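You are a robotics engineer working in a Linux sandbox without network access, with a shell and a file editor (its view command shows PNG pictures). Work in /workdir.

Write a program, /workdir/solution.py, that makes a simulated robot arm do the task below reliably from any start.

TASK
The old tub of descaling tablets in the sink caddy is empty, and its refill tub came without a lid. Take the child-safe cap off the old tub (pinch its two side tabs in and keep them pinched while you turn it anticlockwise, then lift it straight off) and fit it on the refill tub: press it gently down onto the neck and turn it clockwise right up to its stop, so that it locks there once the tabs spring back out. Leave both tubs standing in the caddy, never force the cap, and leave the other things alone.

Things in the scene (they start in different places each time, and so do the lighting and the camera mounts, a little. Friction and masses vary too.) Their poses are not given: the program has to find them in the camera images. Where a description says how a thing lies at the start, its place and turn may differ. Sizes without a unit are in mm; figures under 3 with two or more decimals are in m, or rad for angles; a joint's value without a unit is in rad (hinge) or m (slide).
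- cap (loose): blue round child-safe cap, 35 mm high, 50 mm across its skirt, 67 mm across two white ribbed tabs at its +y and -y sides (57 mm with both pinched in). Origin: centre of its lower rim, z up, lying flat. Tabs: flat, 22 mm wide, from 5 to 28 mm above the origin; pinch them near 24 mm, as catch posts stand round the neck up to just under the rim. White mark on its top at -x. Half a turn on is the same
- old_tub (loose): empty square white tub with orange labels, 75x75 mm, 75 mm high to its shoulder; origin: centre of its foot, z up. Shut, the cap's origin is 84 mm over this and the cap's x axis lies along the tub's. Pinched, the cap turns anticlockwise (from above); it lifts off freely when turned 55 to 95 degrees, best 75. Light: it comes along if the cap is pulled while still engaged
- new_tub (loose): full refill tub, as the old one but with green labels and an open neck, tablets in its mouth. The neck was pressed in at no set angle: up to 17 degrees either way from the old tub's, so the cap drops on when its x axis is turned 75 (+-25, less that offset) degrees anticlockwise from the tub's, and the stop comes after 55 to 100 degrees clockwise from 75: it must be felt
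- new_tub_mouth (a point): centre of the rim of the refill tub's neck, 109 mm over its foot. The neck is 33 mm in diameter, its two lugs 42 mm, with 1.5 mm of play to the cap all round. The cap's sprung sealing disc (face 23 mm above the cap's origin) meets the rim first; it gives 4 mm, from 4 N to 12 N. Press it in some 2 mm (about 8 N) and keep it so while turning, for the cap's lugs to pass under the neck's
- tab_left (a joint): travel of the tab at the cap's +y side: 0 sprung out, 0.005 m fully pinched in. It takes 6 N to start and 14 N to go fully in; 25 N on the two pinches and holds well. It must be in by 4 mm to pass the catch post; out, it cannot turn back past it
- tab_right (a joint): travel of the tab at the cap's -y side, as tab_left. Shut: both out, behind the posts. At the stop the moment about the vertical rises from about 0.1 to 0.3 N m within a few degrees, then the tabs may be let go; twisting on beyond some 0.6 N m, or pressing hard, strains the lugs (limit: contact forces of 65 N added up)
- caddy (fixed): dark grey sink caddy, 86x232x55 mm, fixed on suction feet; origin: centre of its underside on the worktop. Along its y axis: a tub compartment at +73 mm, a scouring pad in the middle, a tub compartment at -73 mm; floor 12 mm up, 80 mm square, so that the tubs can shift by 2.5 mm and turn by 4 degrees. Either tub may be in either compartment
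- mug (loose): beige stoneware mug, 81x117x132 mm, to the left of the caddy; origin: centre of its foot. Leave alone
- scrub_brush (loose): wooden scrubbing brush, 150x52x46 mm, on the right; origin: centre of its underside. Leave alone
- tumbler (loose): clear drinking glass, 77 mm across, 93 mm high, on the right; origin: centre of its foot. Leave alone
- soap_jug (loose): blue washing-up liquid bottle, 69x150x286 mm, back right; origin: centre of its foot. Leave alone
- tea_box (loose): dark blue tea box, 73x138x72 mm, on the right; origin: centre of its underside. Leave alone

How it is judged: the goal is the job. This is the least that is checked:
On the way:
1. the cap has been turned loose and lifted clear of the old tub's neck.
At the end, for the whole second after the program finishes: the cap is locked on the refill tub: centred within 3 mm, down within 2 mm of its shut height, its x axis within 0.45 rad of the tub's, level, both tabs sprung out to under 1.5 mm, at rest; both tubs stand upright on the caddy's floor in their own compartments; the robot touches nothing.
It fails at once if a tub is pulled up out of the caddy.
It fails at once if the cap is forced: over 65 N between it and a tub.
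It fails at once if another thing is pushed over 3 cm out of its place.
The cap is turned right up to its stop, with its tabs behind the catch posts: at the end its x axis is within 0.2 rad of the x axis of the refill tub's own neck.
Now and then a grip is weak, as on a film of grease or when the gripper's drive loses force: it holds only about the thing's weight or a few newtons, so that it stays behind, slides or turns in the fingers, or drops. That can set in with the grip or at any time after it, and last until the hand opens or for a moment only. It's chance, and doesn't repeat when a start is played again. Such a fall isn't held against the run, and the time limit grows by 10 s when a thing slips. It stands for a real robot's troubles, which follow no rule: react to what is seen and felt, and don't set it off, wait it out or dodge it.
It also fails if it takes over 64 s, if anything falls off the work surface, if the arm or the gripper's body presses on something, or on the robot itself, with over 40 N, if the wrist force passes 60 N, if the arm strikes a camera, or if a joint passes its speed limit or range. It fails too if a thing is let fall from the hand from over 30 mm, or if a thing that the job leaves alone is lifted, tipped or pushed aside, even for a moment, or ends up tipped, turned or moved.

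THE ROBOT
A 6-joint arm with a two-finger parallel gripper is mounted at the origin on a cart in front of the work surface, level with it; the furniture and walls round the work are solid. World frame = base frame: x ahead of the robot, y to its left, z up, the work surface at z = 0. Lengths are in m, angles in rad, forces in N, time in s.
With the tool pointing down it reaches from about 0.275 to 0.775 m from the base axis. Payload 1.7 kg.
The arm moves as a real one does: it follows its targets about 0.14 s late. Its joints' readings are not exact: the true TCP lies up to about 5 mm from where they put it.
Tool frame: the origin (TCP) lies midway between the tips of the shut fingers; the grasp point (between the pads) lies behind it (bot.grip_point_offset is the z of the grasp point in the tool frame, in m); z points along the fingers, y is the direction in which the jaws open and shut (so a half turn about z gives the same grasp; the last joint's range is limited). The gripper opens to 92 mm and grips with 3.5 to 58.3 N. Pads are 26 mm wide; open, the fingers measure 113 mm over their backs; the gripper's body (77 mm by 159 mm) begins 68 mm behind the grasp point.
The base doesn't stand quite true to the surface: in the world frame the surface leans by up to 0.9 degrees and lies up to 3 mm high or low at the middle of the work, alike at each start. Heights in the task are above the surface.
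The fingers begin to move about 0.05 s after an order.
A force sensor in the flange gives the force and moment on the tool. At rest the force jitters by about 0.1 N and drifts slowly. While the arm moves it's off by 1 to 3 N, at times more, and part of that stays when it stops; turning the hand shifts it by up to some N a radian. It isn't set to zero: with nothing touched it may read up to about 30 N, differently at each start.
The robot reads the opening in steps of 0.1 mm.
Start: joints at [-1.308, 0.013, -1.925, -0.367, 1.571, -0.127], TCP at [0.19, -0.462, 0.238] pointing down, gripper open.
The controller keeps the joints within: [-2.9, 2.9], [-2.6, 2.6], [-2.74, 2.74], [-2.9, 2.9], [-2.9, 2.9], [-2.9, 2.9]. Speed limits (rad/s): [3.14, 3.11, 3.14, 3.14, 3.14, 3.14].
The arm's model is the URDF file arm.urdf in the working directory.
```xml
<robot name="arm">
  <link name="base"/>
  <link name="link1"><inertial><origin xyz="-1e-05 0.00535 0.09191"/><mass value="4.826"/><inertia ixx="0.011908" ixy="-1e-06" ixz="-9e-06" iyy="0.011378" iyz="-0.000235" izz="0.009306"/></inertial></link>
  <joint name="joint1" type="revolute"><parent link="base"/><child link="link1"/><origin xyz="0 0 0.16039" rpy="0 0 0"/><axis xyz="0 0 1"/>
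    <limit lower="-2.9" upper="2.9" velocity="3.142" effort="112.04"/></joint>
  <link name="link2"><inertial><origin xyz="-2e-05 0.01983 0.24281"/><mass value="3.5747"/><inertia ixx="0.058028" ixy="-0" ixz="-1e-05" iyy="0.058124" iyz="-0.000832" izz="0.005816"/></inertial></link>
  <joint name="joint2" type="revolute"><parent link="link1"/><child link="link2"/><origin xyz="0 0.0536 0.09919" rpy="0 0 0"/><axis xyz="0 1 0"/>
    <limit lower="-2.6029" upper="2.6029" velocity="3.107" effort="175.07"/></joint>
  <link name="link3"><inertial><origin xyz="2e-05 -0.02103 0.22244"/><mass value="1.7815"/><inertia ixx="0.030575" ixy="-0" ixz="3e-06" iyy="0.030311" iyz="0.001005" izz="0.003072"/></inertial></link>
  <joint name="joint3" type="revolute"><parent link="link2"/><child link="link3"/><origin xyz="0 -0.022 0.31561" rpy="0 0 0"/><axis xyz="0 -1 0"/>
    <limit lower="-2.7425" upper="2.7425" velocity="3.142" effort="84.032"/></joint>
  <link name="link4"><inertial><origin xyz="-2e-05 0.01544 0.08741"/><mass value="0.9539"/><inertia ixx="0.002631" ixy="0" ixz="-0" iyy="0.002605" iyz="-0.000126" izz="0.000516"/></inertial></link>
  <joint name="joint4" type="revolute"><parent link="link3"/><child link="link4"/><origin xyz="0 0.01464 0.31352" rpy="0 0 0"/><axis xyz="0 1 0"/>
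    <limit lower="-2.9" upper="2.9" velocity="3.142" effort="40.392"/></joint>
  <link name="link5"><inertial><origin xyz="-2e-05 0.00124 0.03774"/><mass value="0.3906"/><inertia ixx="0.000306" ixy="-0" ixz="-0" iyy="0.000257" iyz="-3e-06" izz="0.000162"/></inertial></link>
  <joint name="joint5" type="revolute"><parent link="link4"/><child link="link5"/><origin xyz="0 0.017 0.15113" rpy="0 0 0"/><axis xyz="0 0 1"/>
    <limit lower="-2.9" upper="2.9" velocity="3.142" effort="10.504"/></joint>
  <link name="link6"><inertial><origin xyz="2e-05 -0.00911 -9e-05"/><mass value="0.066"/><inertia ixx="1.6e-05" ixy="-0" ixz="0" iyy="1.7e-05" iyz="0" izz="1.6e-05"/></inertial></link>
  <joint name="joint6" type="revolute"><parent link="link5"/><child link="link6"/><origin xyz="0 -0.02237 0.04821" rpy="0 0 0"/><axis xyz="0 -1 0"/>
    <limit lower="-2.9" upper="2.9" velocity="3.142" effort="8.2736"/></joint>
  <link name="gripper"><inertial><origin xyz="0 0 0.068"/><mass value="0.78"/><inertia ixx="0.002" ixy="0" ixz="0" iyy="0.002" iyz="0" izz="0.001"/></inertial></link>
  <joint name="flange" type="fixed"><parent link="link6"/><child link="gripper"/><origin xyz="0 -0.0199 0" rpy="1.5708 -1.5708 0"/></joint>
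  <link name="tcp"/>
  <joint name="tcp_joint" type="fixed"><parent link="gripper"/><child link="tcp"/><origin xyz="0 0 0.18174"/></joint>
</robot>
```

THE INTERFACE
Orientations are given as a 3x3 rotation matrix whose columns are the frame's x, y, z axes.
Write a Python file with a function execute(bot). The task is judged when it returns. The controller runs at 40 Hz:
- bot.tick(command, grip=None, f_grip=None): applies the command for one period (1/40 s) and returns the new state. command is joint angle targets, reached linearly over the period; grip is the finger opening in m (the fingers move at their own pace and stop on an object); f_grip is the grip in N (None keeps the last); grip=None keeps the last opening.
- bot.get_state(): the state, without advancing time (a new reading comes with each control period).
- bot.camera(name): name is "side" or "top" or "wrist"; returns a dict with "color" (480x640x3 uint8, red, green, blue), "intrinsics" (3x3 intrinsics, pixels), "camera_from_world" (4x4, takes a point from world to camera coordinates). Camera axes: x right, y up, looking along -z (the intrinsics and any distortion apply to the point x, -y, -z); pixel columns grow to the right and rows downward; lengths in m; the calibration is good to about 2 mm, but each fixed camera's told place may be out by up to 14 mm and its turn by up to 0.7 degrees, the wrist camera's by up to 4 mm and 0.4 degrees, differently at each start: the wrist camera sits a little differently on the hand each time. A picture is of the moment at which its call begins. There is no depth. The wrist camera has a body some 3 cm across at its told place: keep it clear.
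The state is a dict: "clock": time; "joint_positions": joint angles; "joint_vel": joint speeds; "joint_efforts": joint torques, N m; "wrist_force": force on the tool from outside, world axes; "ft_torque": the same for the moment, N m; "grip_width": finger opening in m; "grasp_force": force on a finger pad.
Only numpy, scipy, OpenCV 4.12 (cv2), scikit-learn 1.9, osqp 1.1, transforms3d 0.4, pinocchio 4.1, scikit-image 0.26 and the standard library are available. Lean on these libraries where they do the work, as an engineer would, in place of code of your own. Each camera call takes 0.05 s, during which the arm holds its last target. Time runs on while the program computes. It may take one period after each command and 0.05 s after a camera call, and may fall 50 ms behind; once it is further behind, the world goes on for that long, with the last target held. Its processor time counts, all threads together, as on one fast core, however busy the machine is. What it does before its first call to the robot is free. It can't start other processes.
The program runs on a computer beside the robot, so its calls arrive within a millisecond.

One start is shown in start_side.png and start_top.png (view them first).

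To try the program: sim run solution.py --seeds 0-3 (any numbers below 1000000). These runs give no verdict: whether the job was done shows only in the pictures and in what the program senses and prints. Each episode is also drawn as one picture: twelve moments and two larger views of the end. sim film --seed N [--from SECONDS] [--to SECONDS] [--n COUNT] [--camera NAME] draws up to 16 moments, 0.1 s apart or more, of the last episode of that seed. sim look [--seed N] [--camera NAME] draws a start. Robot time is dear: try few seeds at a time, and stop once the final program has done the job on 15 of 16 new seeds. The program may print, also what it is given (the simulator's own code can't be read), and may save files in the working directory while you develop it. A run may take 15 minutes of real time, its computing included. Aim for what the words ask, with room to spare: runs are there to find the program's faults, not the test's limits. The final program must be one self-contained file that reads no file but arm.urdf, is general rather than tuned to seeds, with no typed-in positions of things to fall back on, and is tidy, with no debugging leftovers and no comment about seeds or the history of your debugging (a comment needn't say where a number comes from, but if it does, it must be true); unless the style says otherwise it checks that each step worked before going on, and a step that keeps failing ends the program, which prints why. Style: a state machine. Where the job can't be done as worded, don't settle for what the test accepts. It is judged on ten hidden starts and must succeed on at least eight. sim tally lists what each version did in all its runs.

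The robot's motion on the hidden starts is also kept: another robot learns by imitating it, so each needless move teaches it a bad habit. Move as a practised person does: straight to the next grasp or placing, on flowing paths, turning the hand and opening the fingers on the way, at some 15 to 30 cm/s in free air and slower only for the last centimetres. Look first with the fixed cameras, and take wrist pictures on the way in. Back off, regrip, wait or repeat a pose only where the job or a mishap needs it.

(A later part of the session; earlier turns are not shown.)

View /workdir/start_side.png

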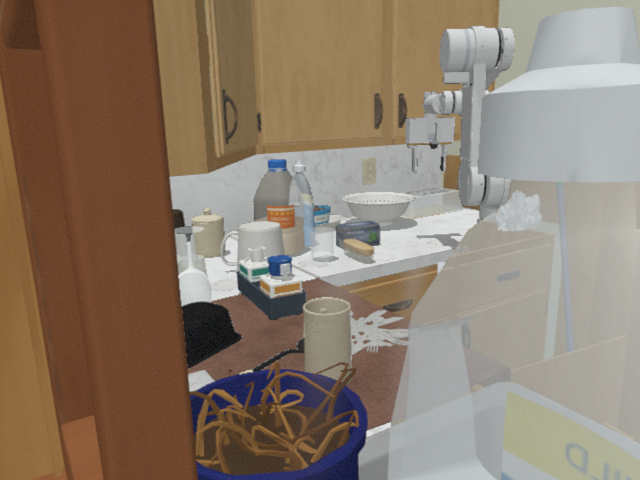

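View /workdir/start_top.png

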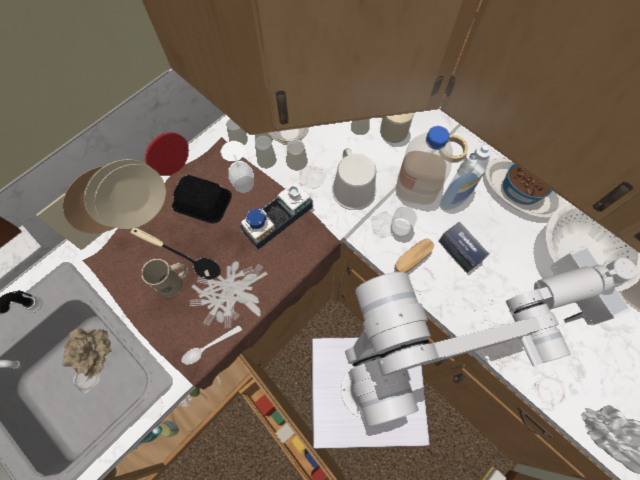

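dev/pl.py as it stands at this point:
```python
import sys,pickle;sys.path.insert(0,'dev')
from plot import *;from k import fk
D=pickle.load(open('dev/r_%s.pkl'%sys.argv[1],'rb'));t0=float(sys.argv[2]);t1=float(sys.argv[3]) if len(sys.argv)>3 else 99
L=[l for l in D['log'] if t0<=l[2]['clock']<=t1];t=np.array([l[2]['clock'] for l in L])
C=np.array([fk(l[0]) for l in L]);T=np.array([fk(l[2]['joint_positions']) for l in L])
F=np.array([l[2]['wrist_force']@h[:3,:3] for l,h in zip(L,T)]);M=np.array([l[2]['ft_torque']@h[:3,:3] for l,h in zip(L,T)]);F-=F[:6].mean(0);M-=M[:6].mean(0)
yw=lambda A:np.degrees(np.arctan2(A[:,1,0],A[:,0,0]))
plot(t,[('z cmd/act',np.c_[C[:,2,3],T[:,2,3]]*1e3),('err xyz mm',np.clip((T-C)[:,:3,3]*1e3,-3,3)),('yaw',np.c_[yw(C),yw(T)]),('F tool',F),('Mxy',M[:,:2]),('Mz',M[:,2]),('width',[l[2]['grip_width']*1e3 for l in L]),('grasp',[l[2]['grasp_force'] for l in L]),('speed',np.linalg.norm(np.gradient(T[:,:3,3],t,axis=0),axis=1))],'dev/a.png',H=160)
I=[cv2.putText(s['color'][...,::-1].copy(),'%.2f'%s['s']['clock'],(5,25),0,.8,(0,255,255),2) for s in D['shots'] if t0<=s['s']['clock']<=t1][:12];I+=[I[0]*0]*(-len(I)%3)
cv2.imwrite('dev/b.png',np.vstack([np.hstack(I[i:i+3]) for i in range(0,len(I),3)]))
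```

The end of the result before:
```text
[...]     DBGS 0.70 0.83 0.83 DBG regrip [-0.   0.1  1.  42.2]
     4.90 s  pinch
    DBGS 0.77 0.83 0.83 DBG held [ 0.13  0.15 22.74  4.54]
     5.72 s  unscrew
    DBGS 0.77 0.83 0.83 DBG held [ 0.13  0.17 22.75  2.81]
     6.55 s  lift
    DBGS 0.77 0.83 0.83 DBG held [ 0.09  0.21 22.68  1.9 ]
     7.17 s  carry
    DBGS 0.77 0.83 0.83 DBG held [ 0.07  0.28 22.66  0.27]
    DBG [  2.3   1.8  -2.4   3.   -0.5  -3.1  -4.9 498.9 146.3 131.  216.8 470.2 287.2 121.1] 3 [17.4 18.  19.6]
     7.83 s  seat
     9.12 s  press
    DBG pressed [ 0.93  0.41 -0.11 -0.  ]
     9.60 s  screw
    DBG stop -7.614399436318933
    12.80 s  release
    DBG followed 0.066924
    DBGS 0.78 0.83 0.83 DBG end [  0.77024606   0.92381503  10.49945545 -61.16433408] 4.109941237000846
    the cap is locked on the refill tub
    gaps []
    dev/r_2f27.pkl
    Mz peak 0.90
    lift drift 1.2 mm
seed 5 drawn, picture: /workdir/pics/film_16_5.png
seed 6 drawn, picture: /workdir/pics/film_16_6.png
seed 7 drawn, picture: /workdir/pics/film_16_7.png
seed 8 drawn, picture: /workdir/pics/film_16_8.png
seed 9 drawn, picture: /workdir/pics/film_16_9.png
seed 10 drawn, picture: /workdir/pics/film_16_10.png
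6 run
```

```bash
cd /workdir; python dev/pl.py 8c88 1.5; cp dev/a.png dev/c.png; cp dev/b.png dev/d.png; python dev/pl.py 493d 3.5; sim film --seed 9 --from 8.5 --to 10.8 --n 6 --camera side
```

View /workdir/dev/c.png

View /workdir/dev/d.png

View /workdir/dev/a.png

View /workdir/pics/film_16_9.png

```text
picture: /workdir/pics/part_0_9.png
```

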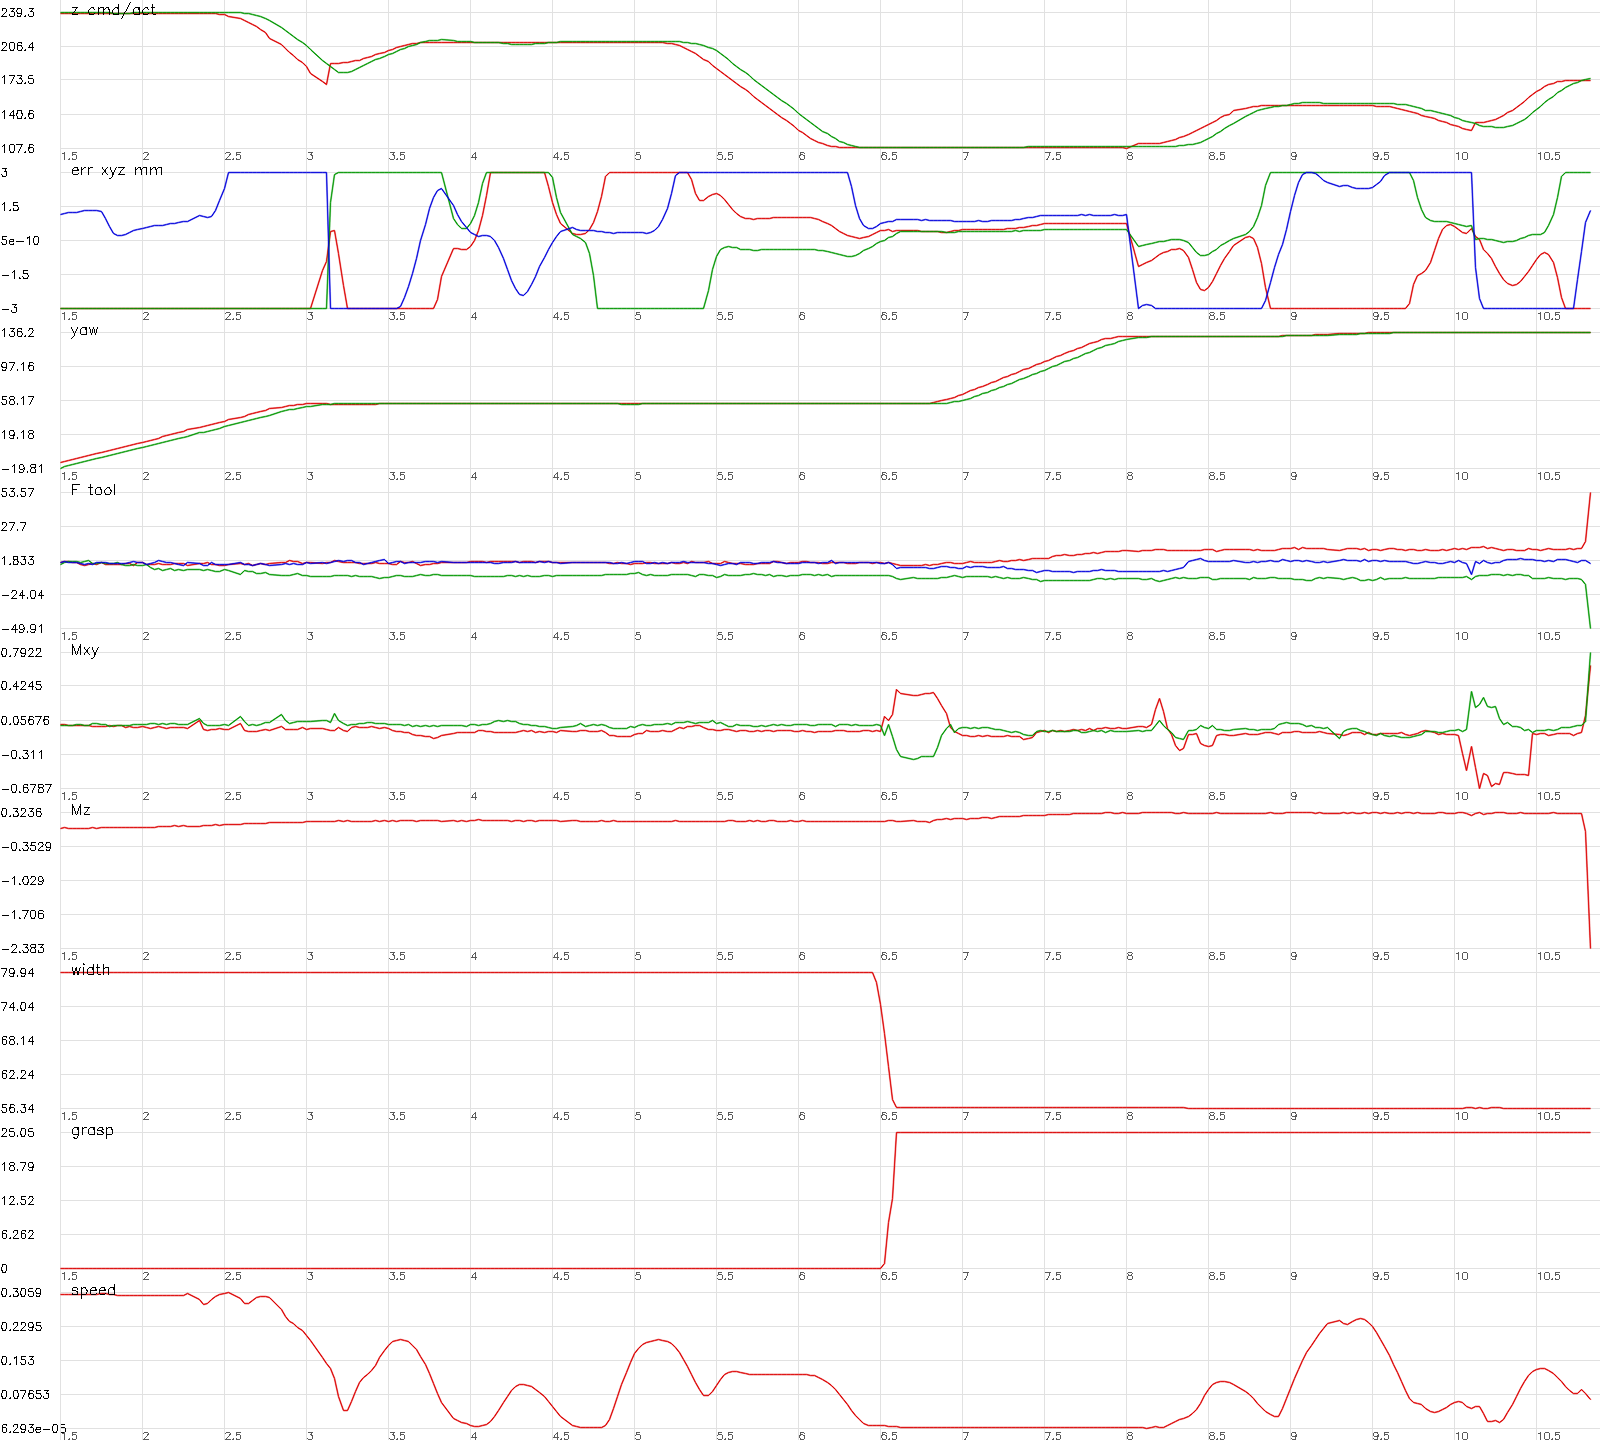

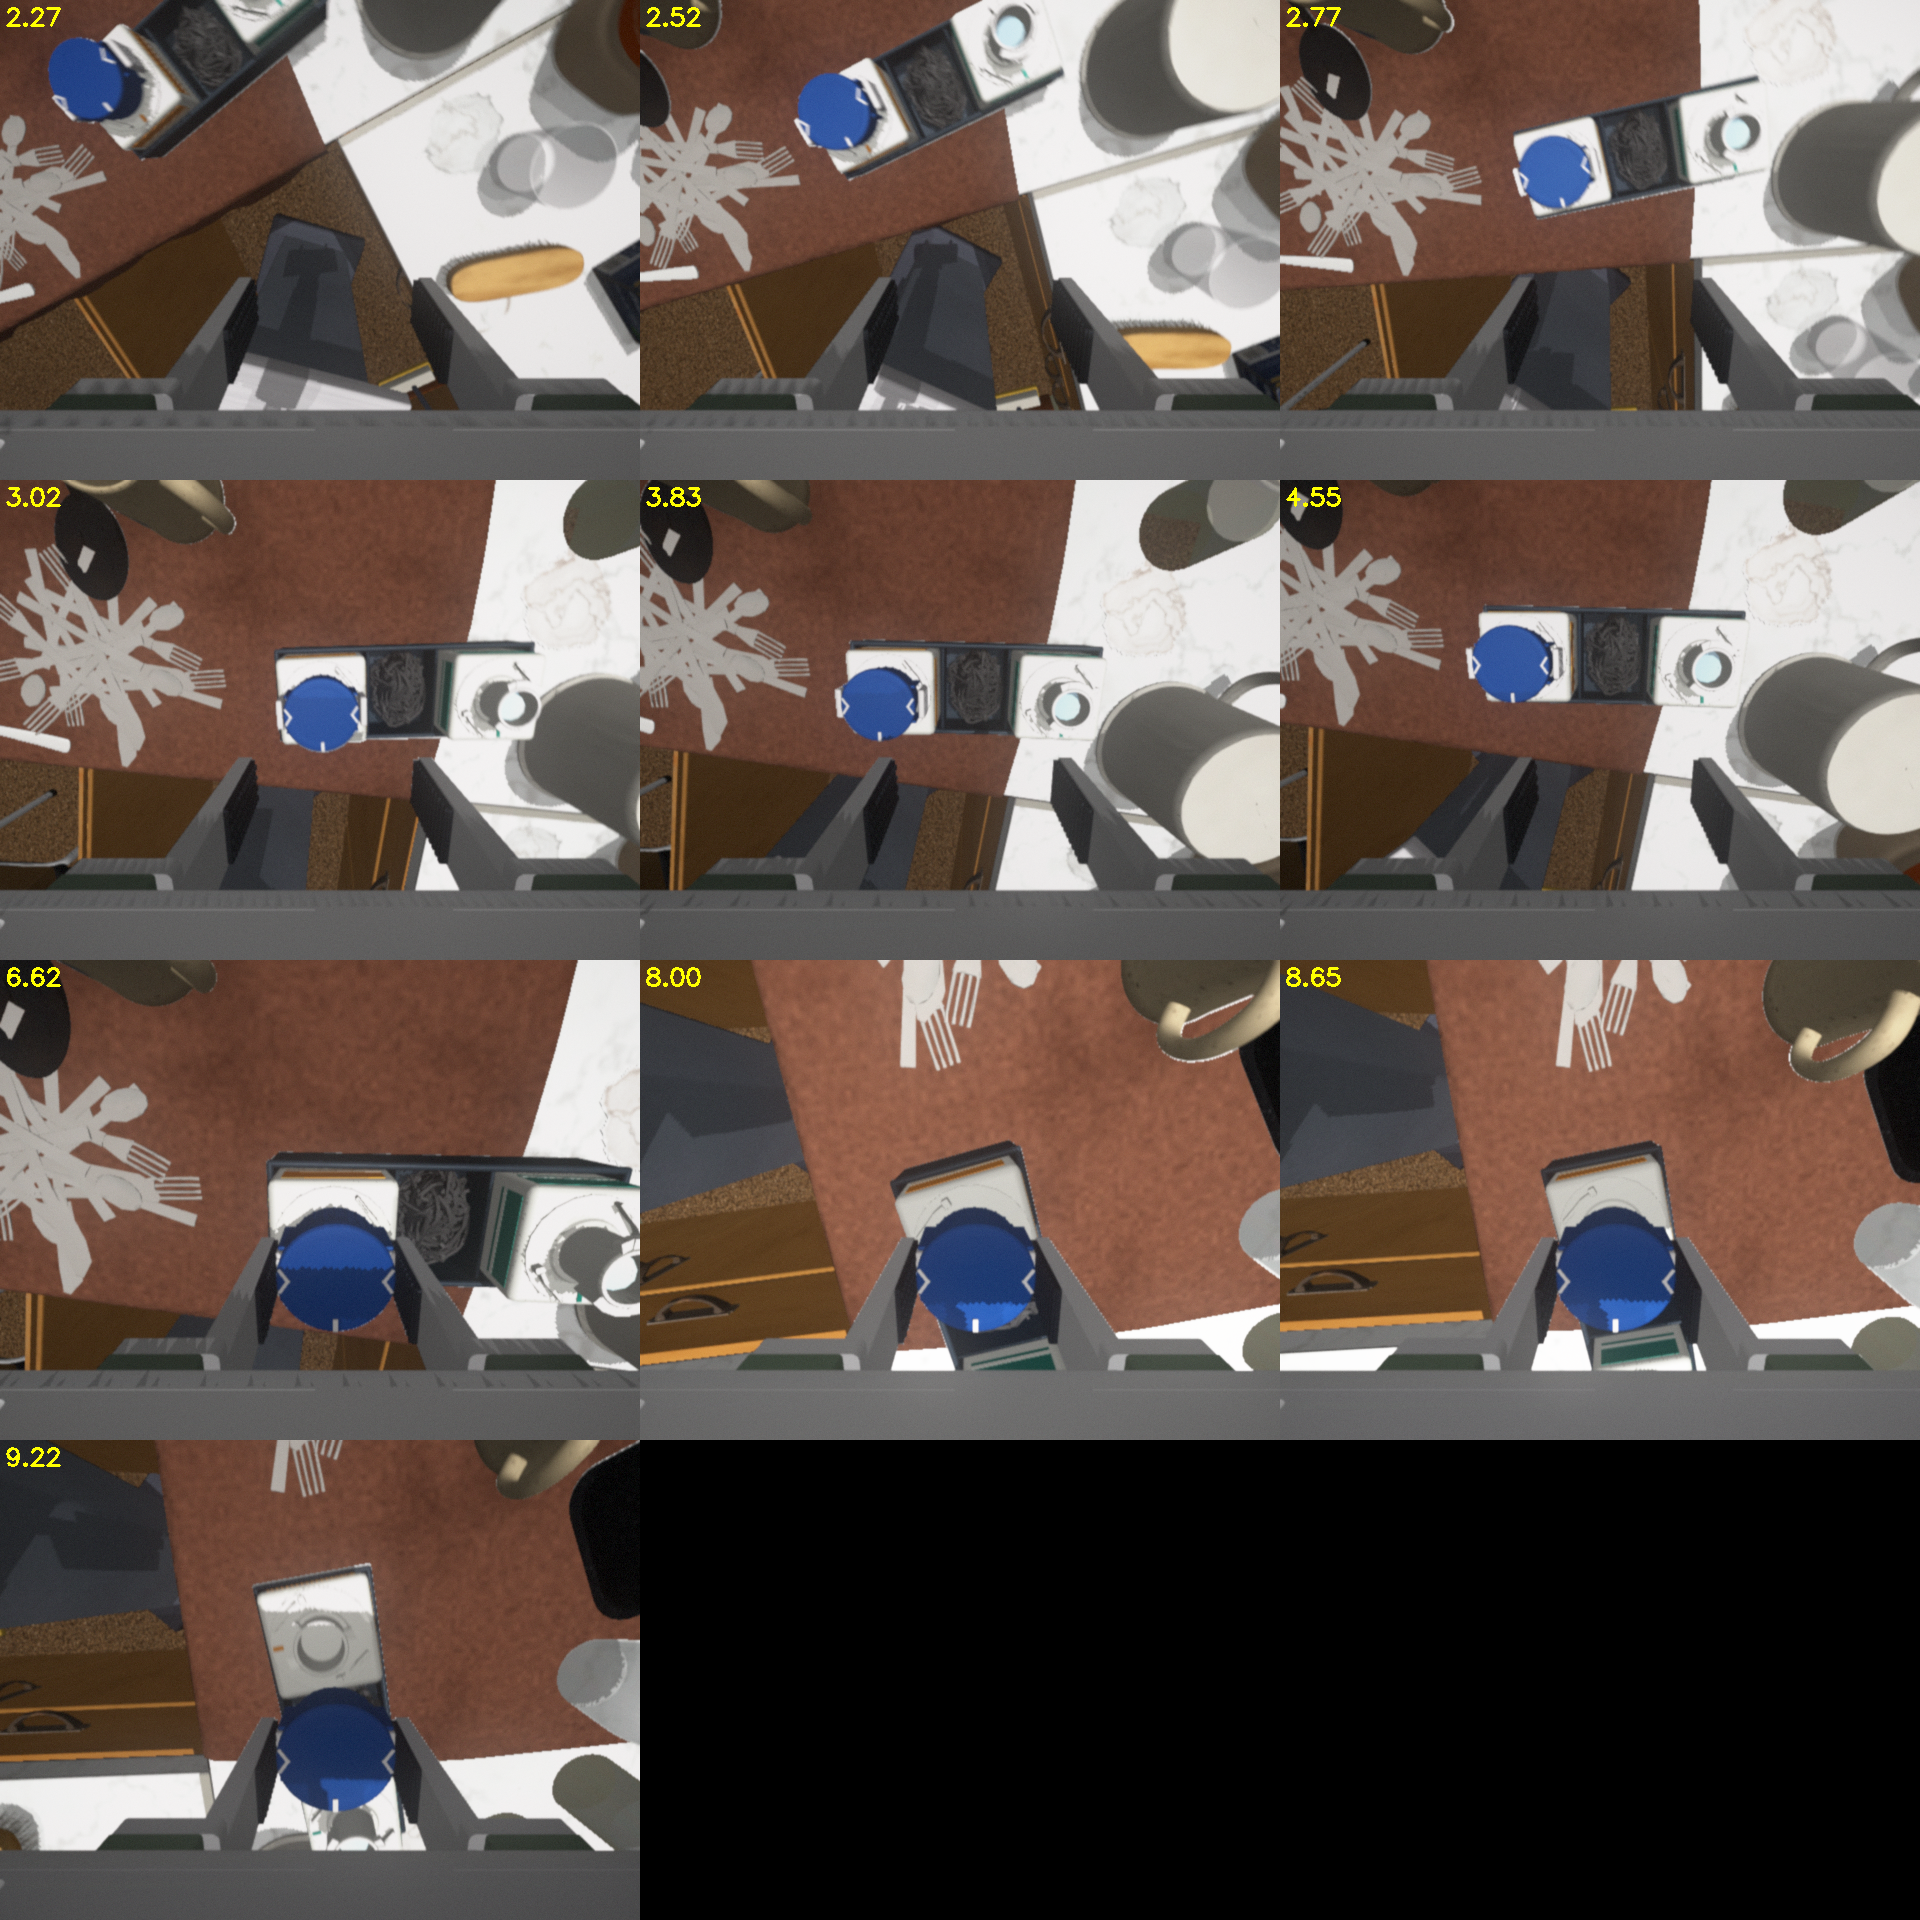

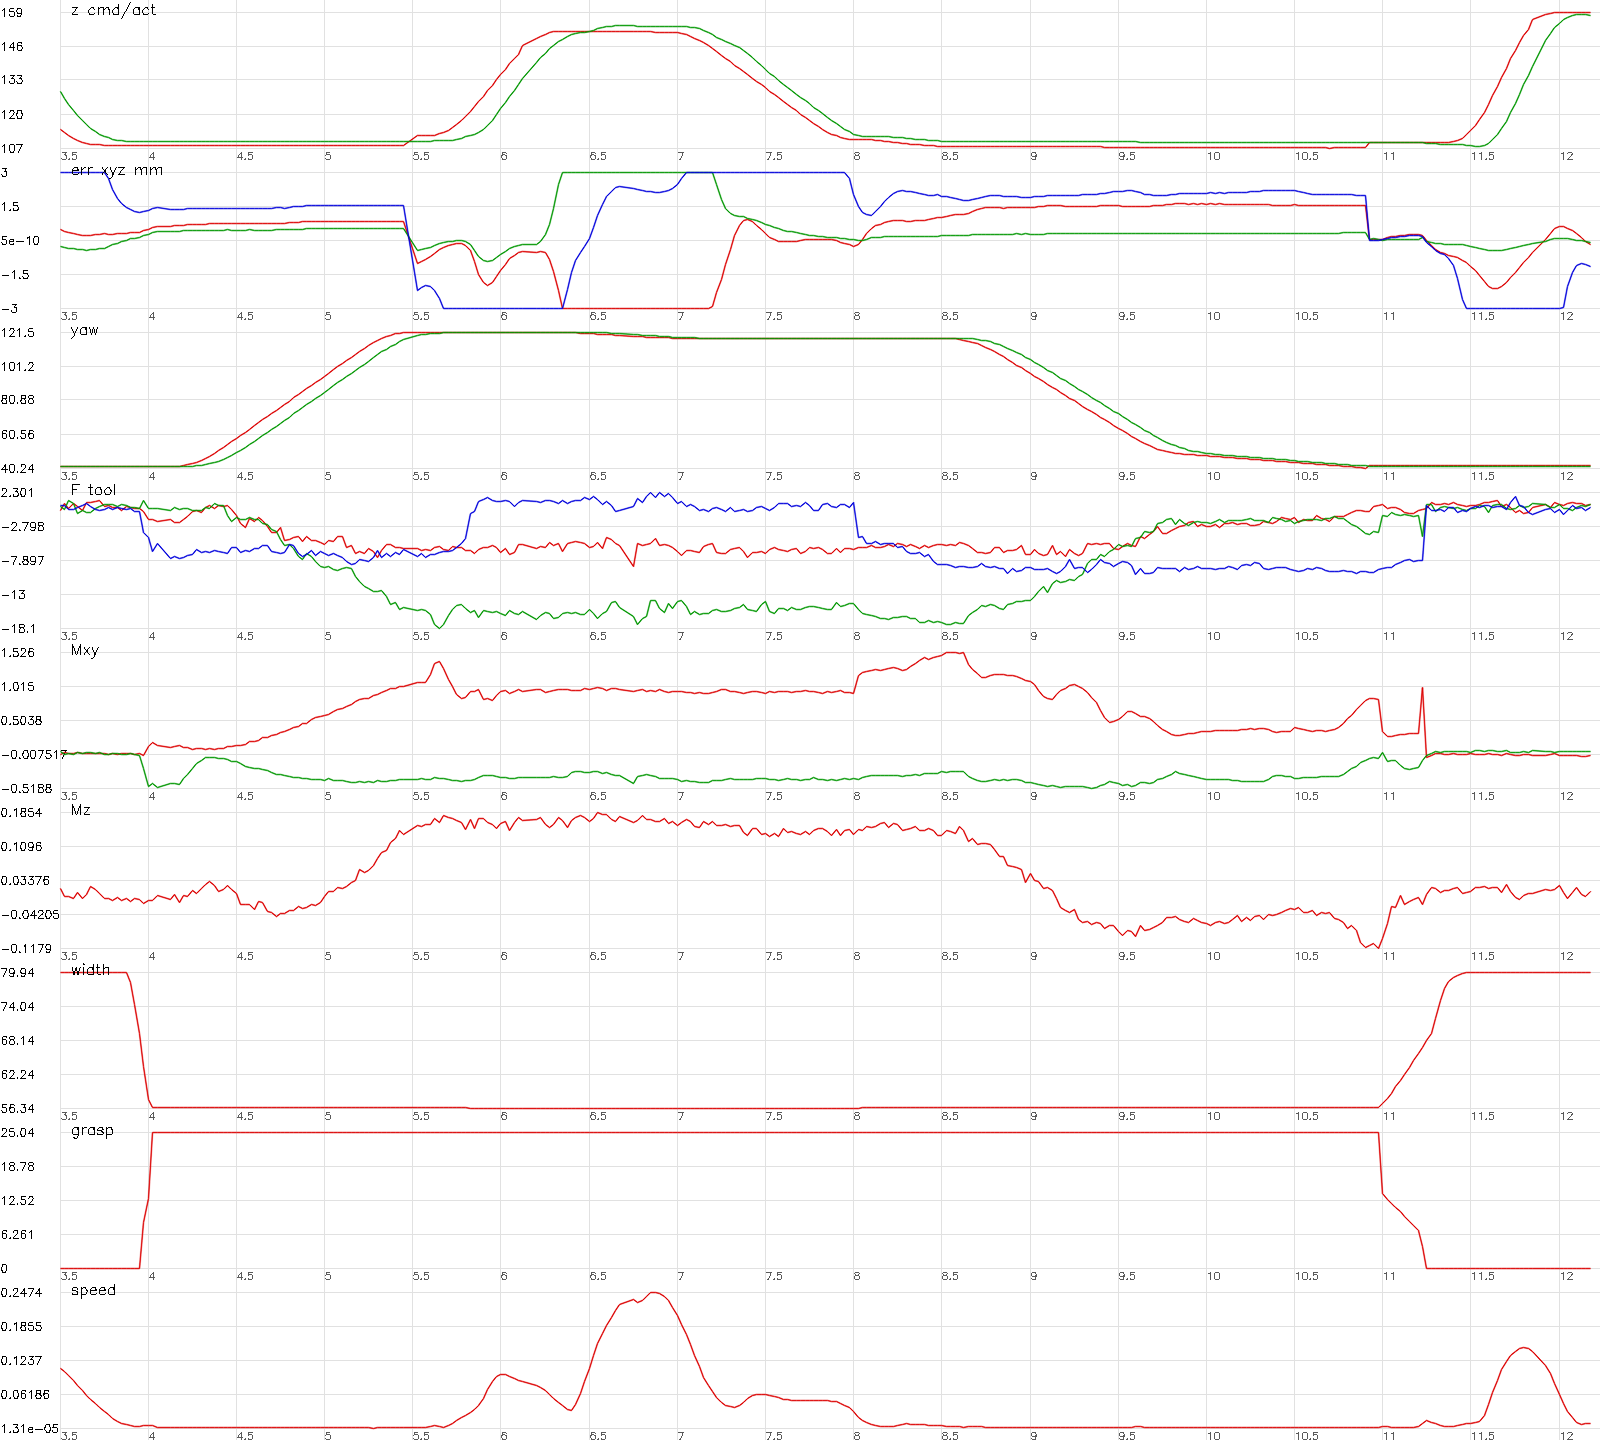

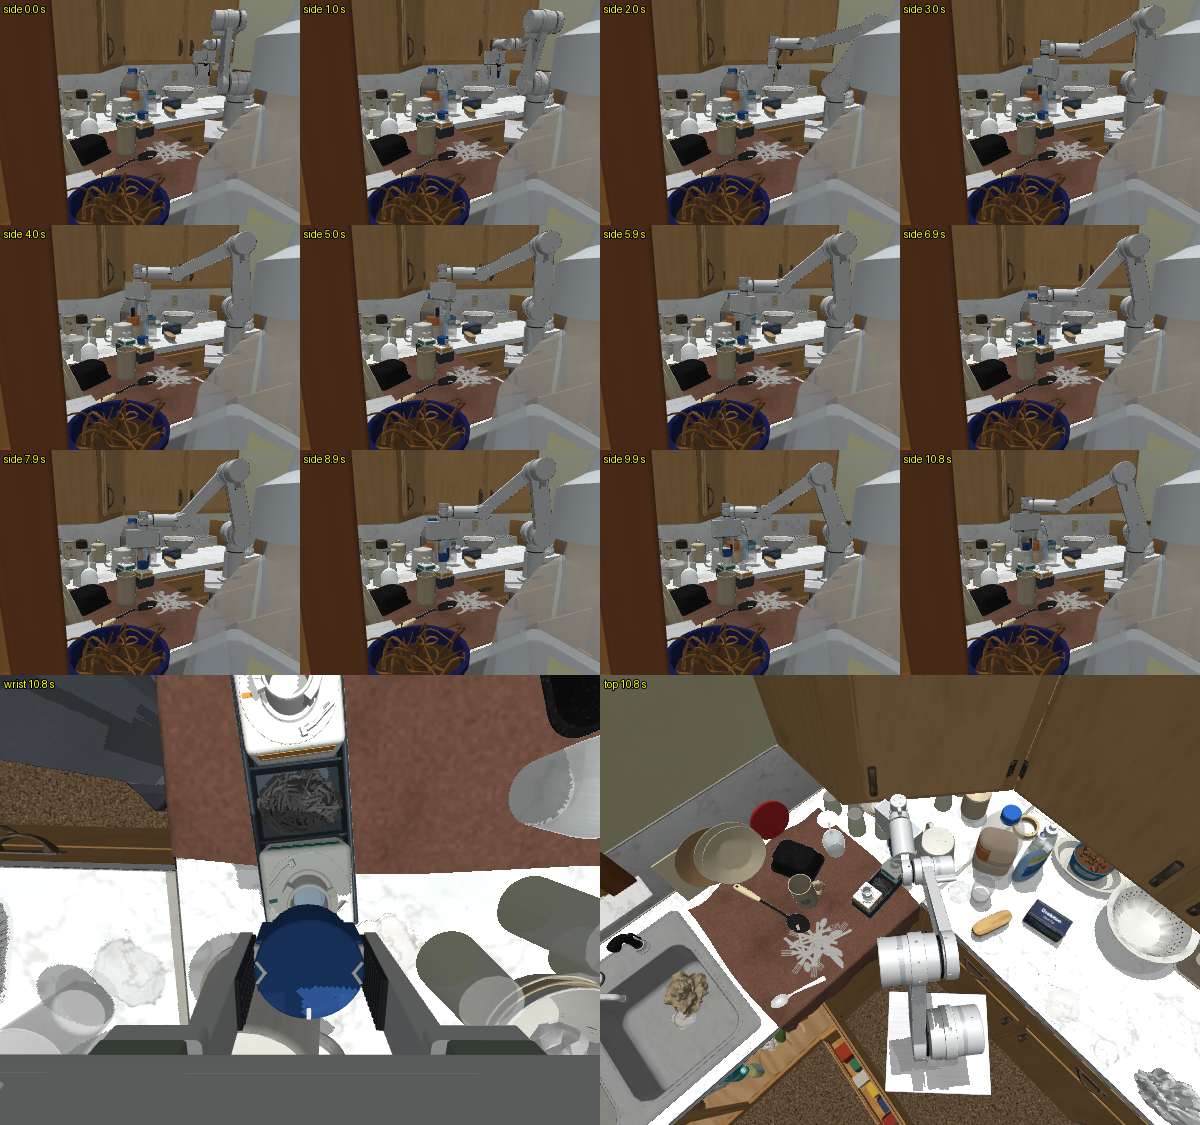

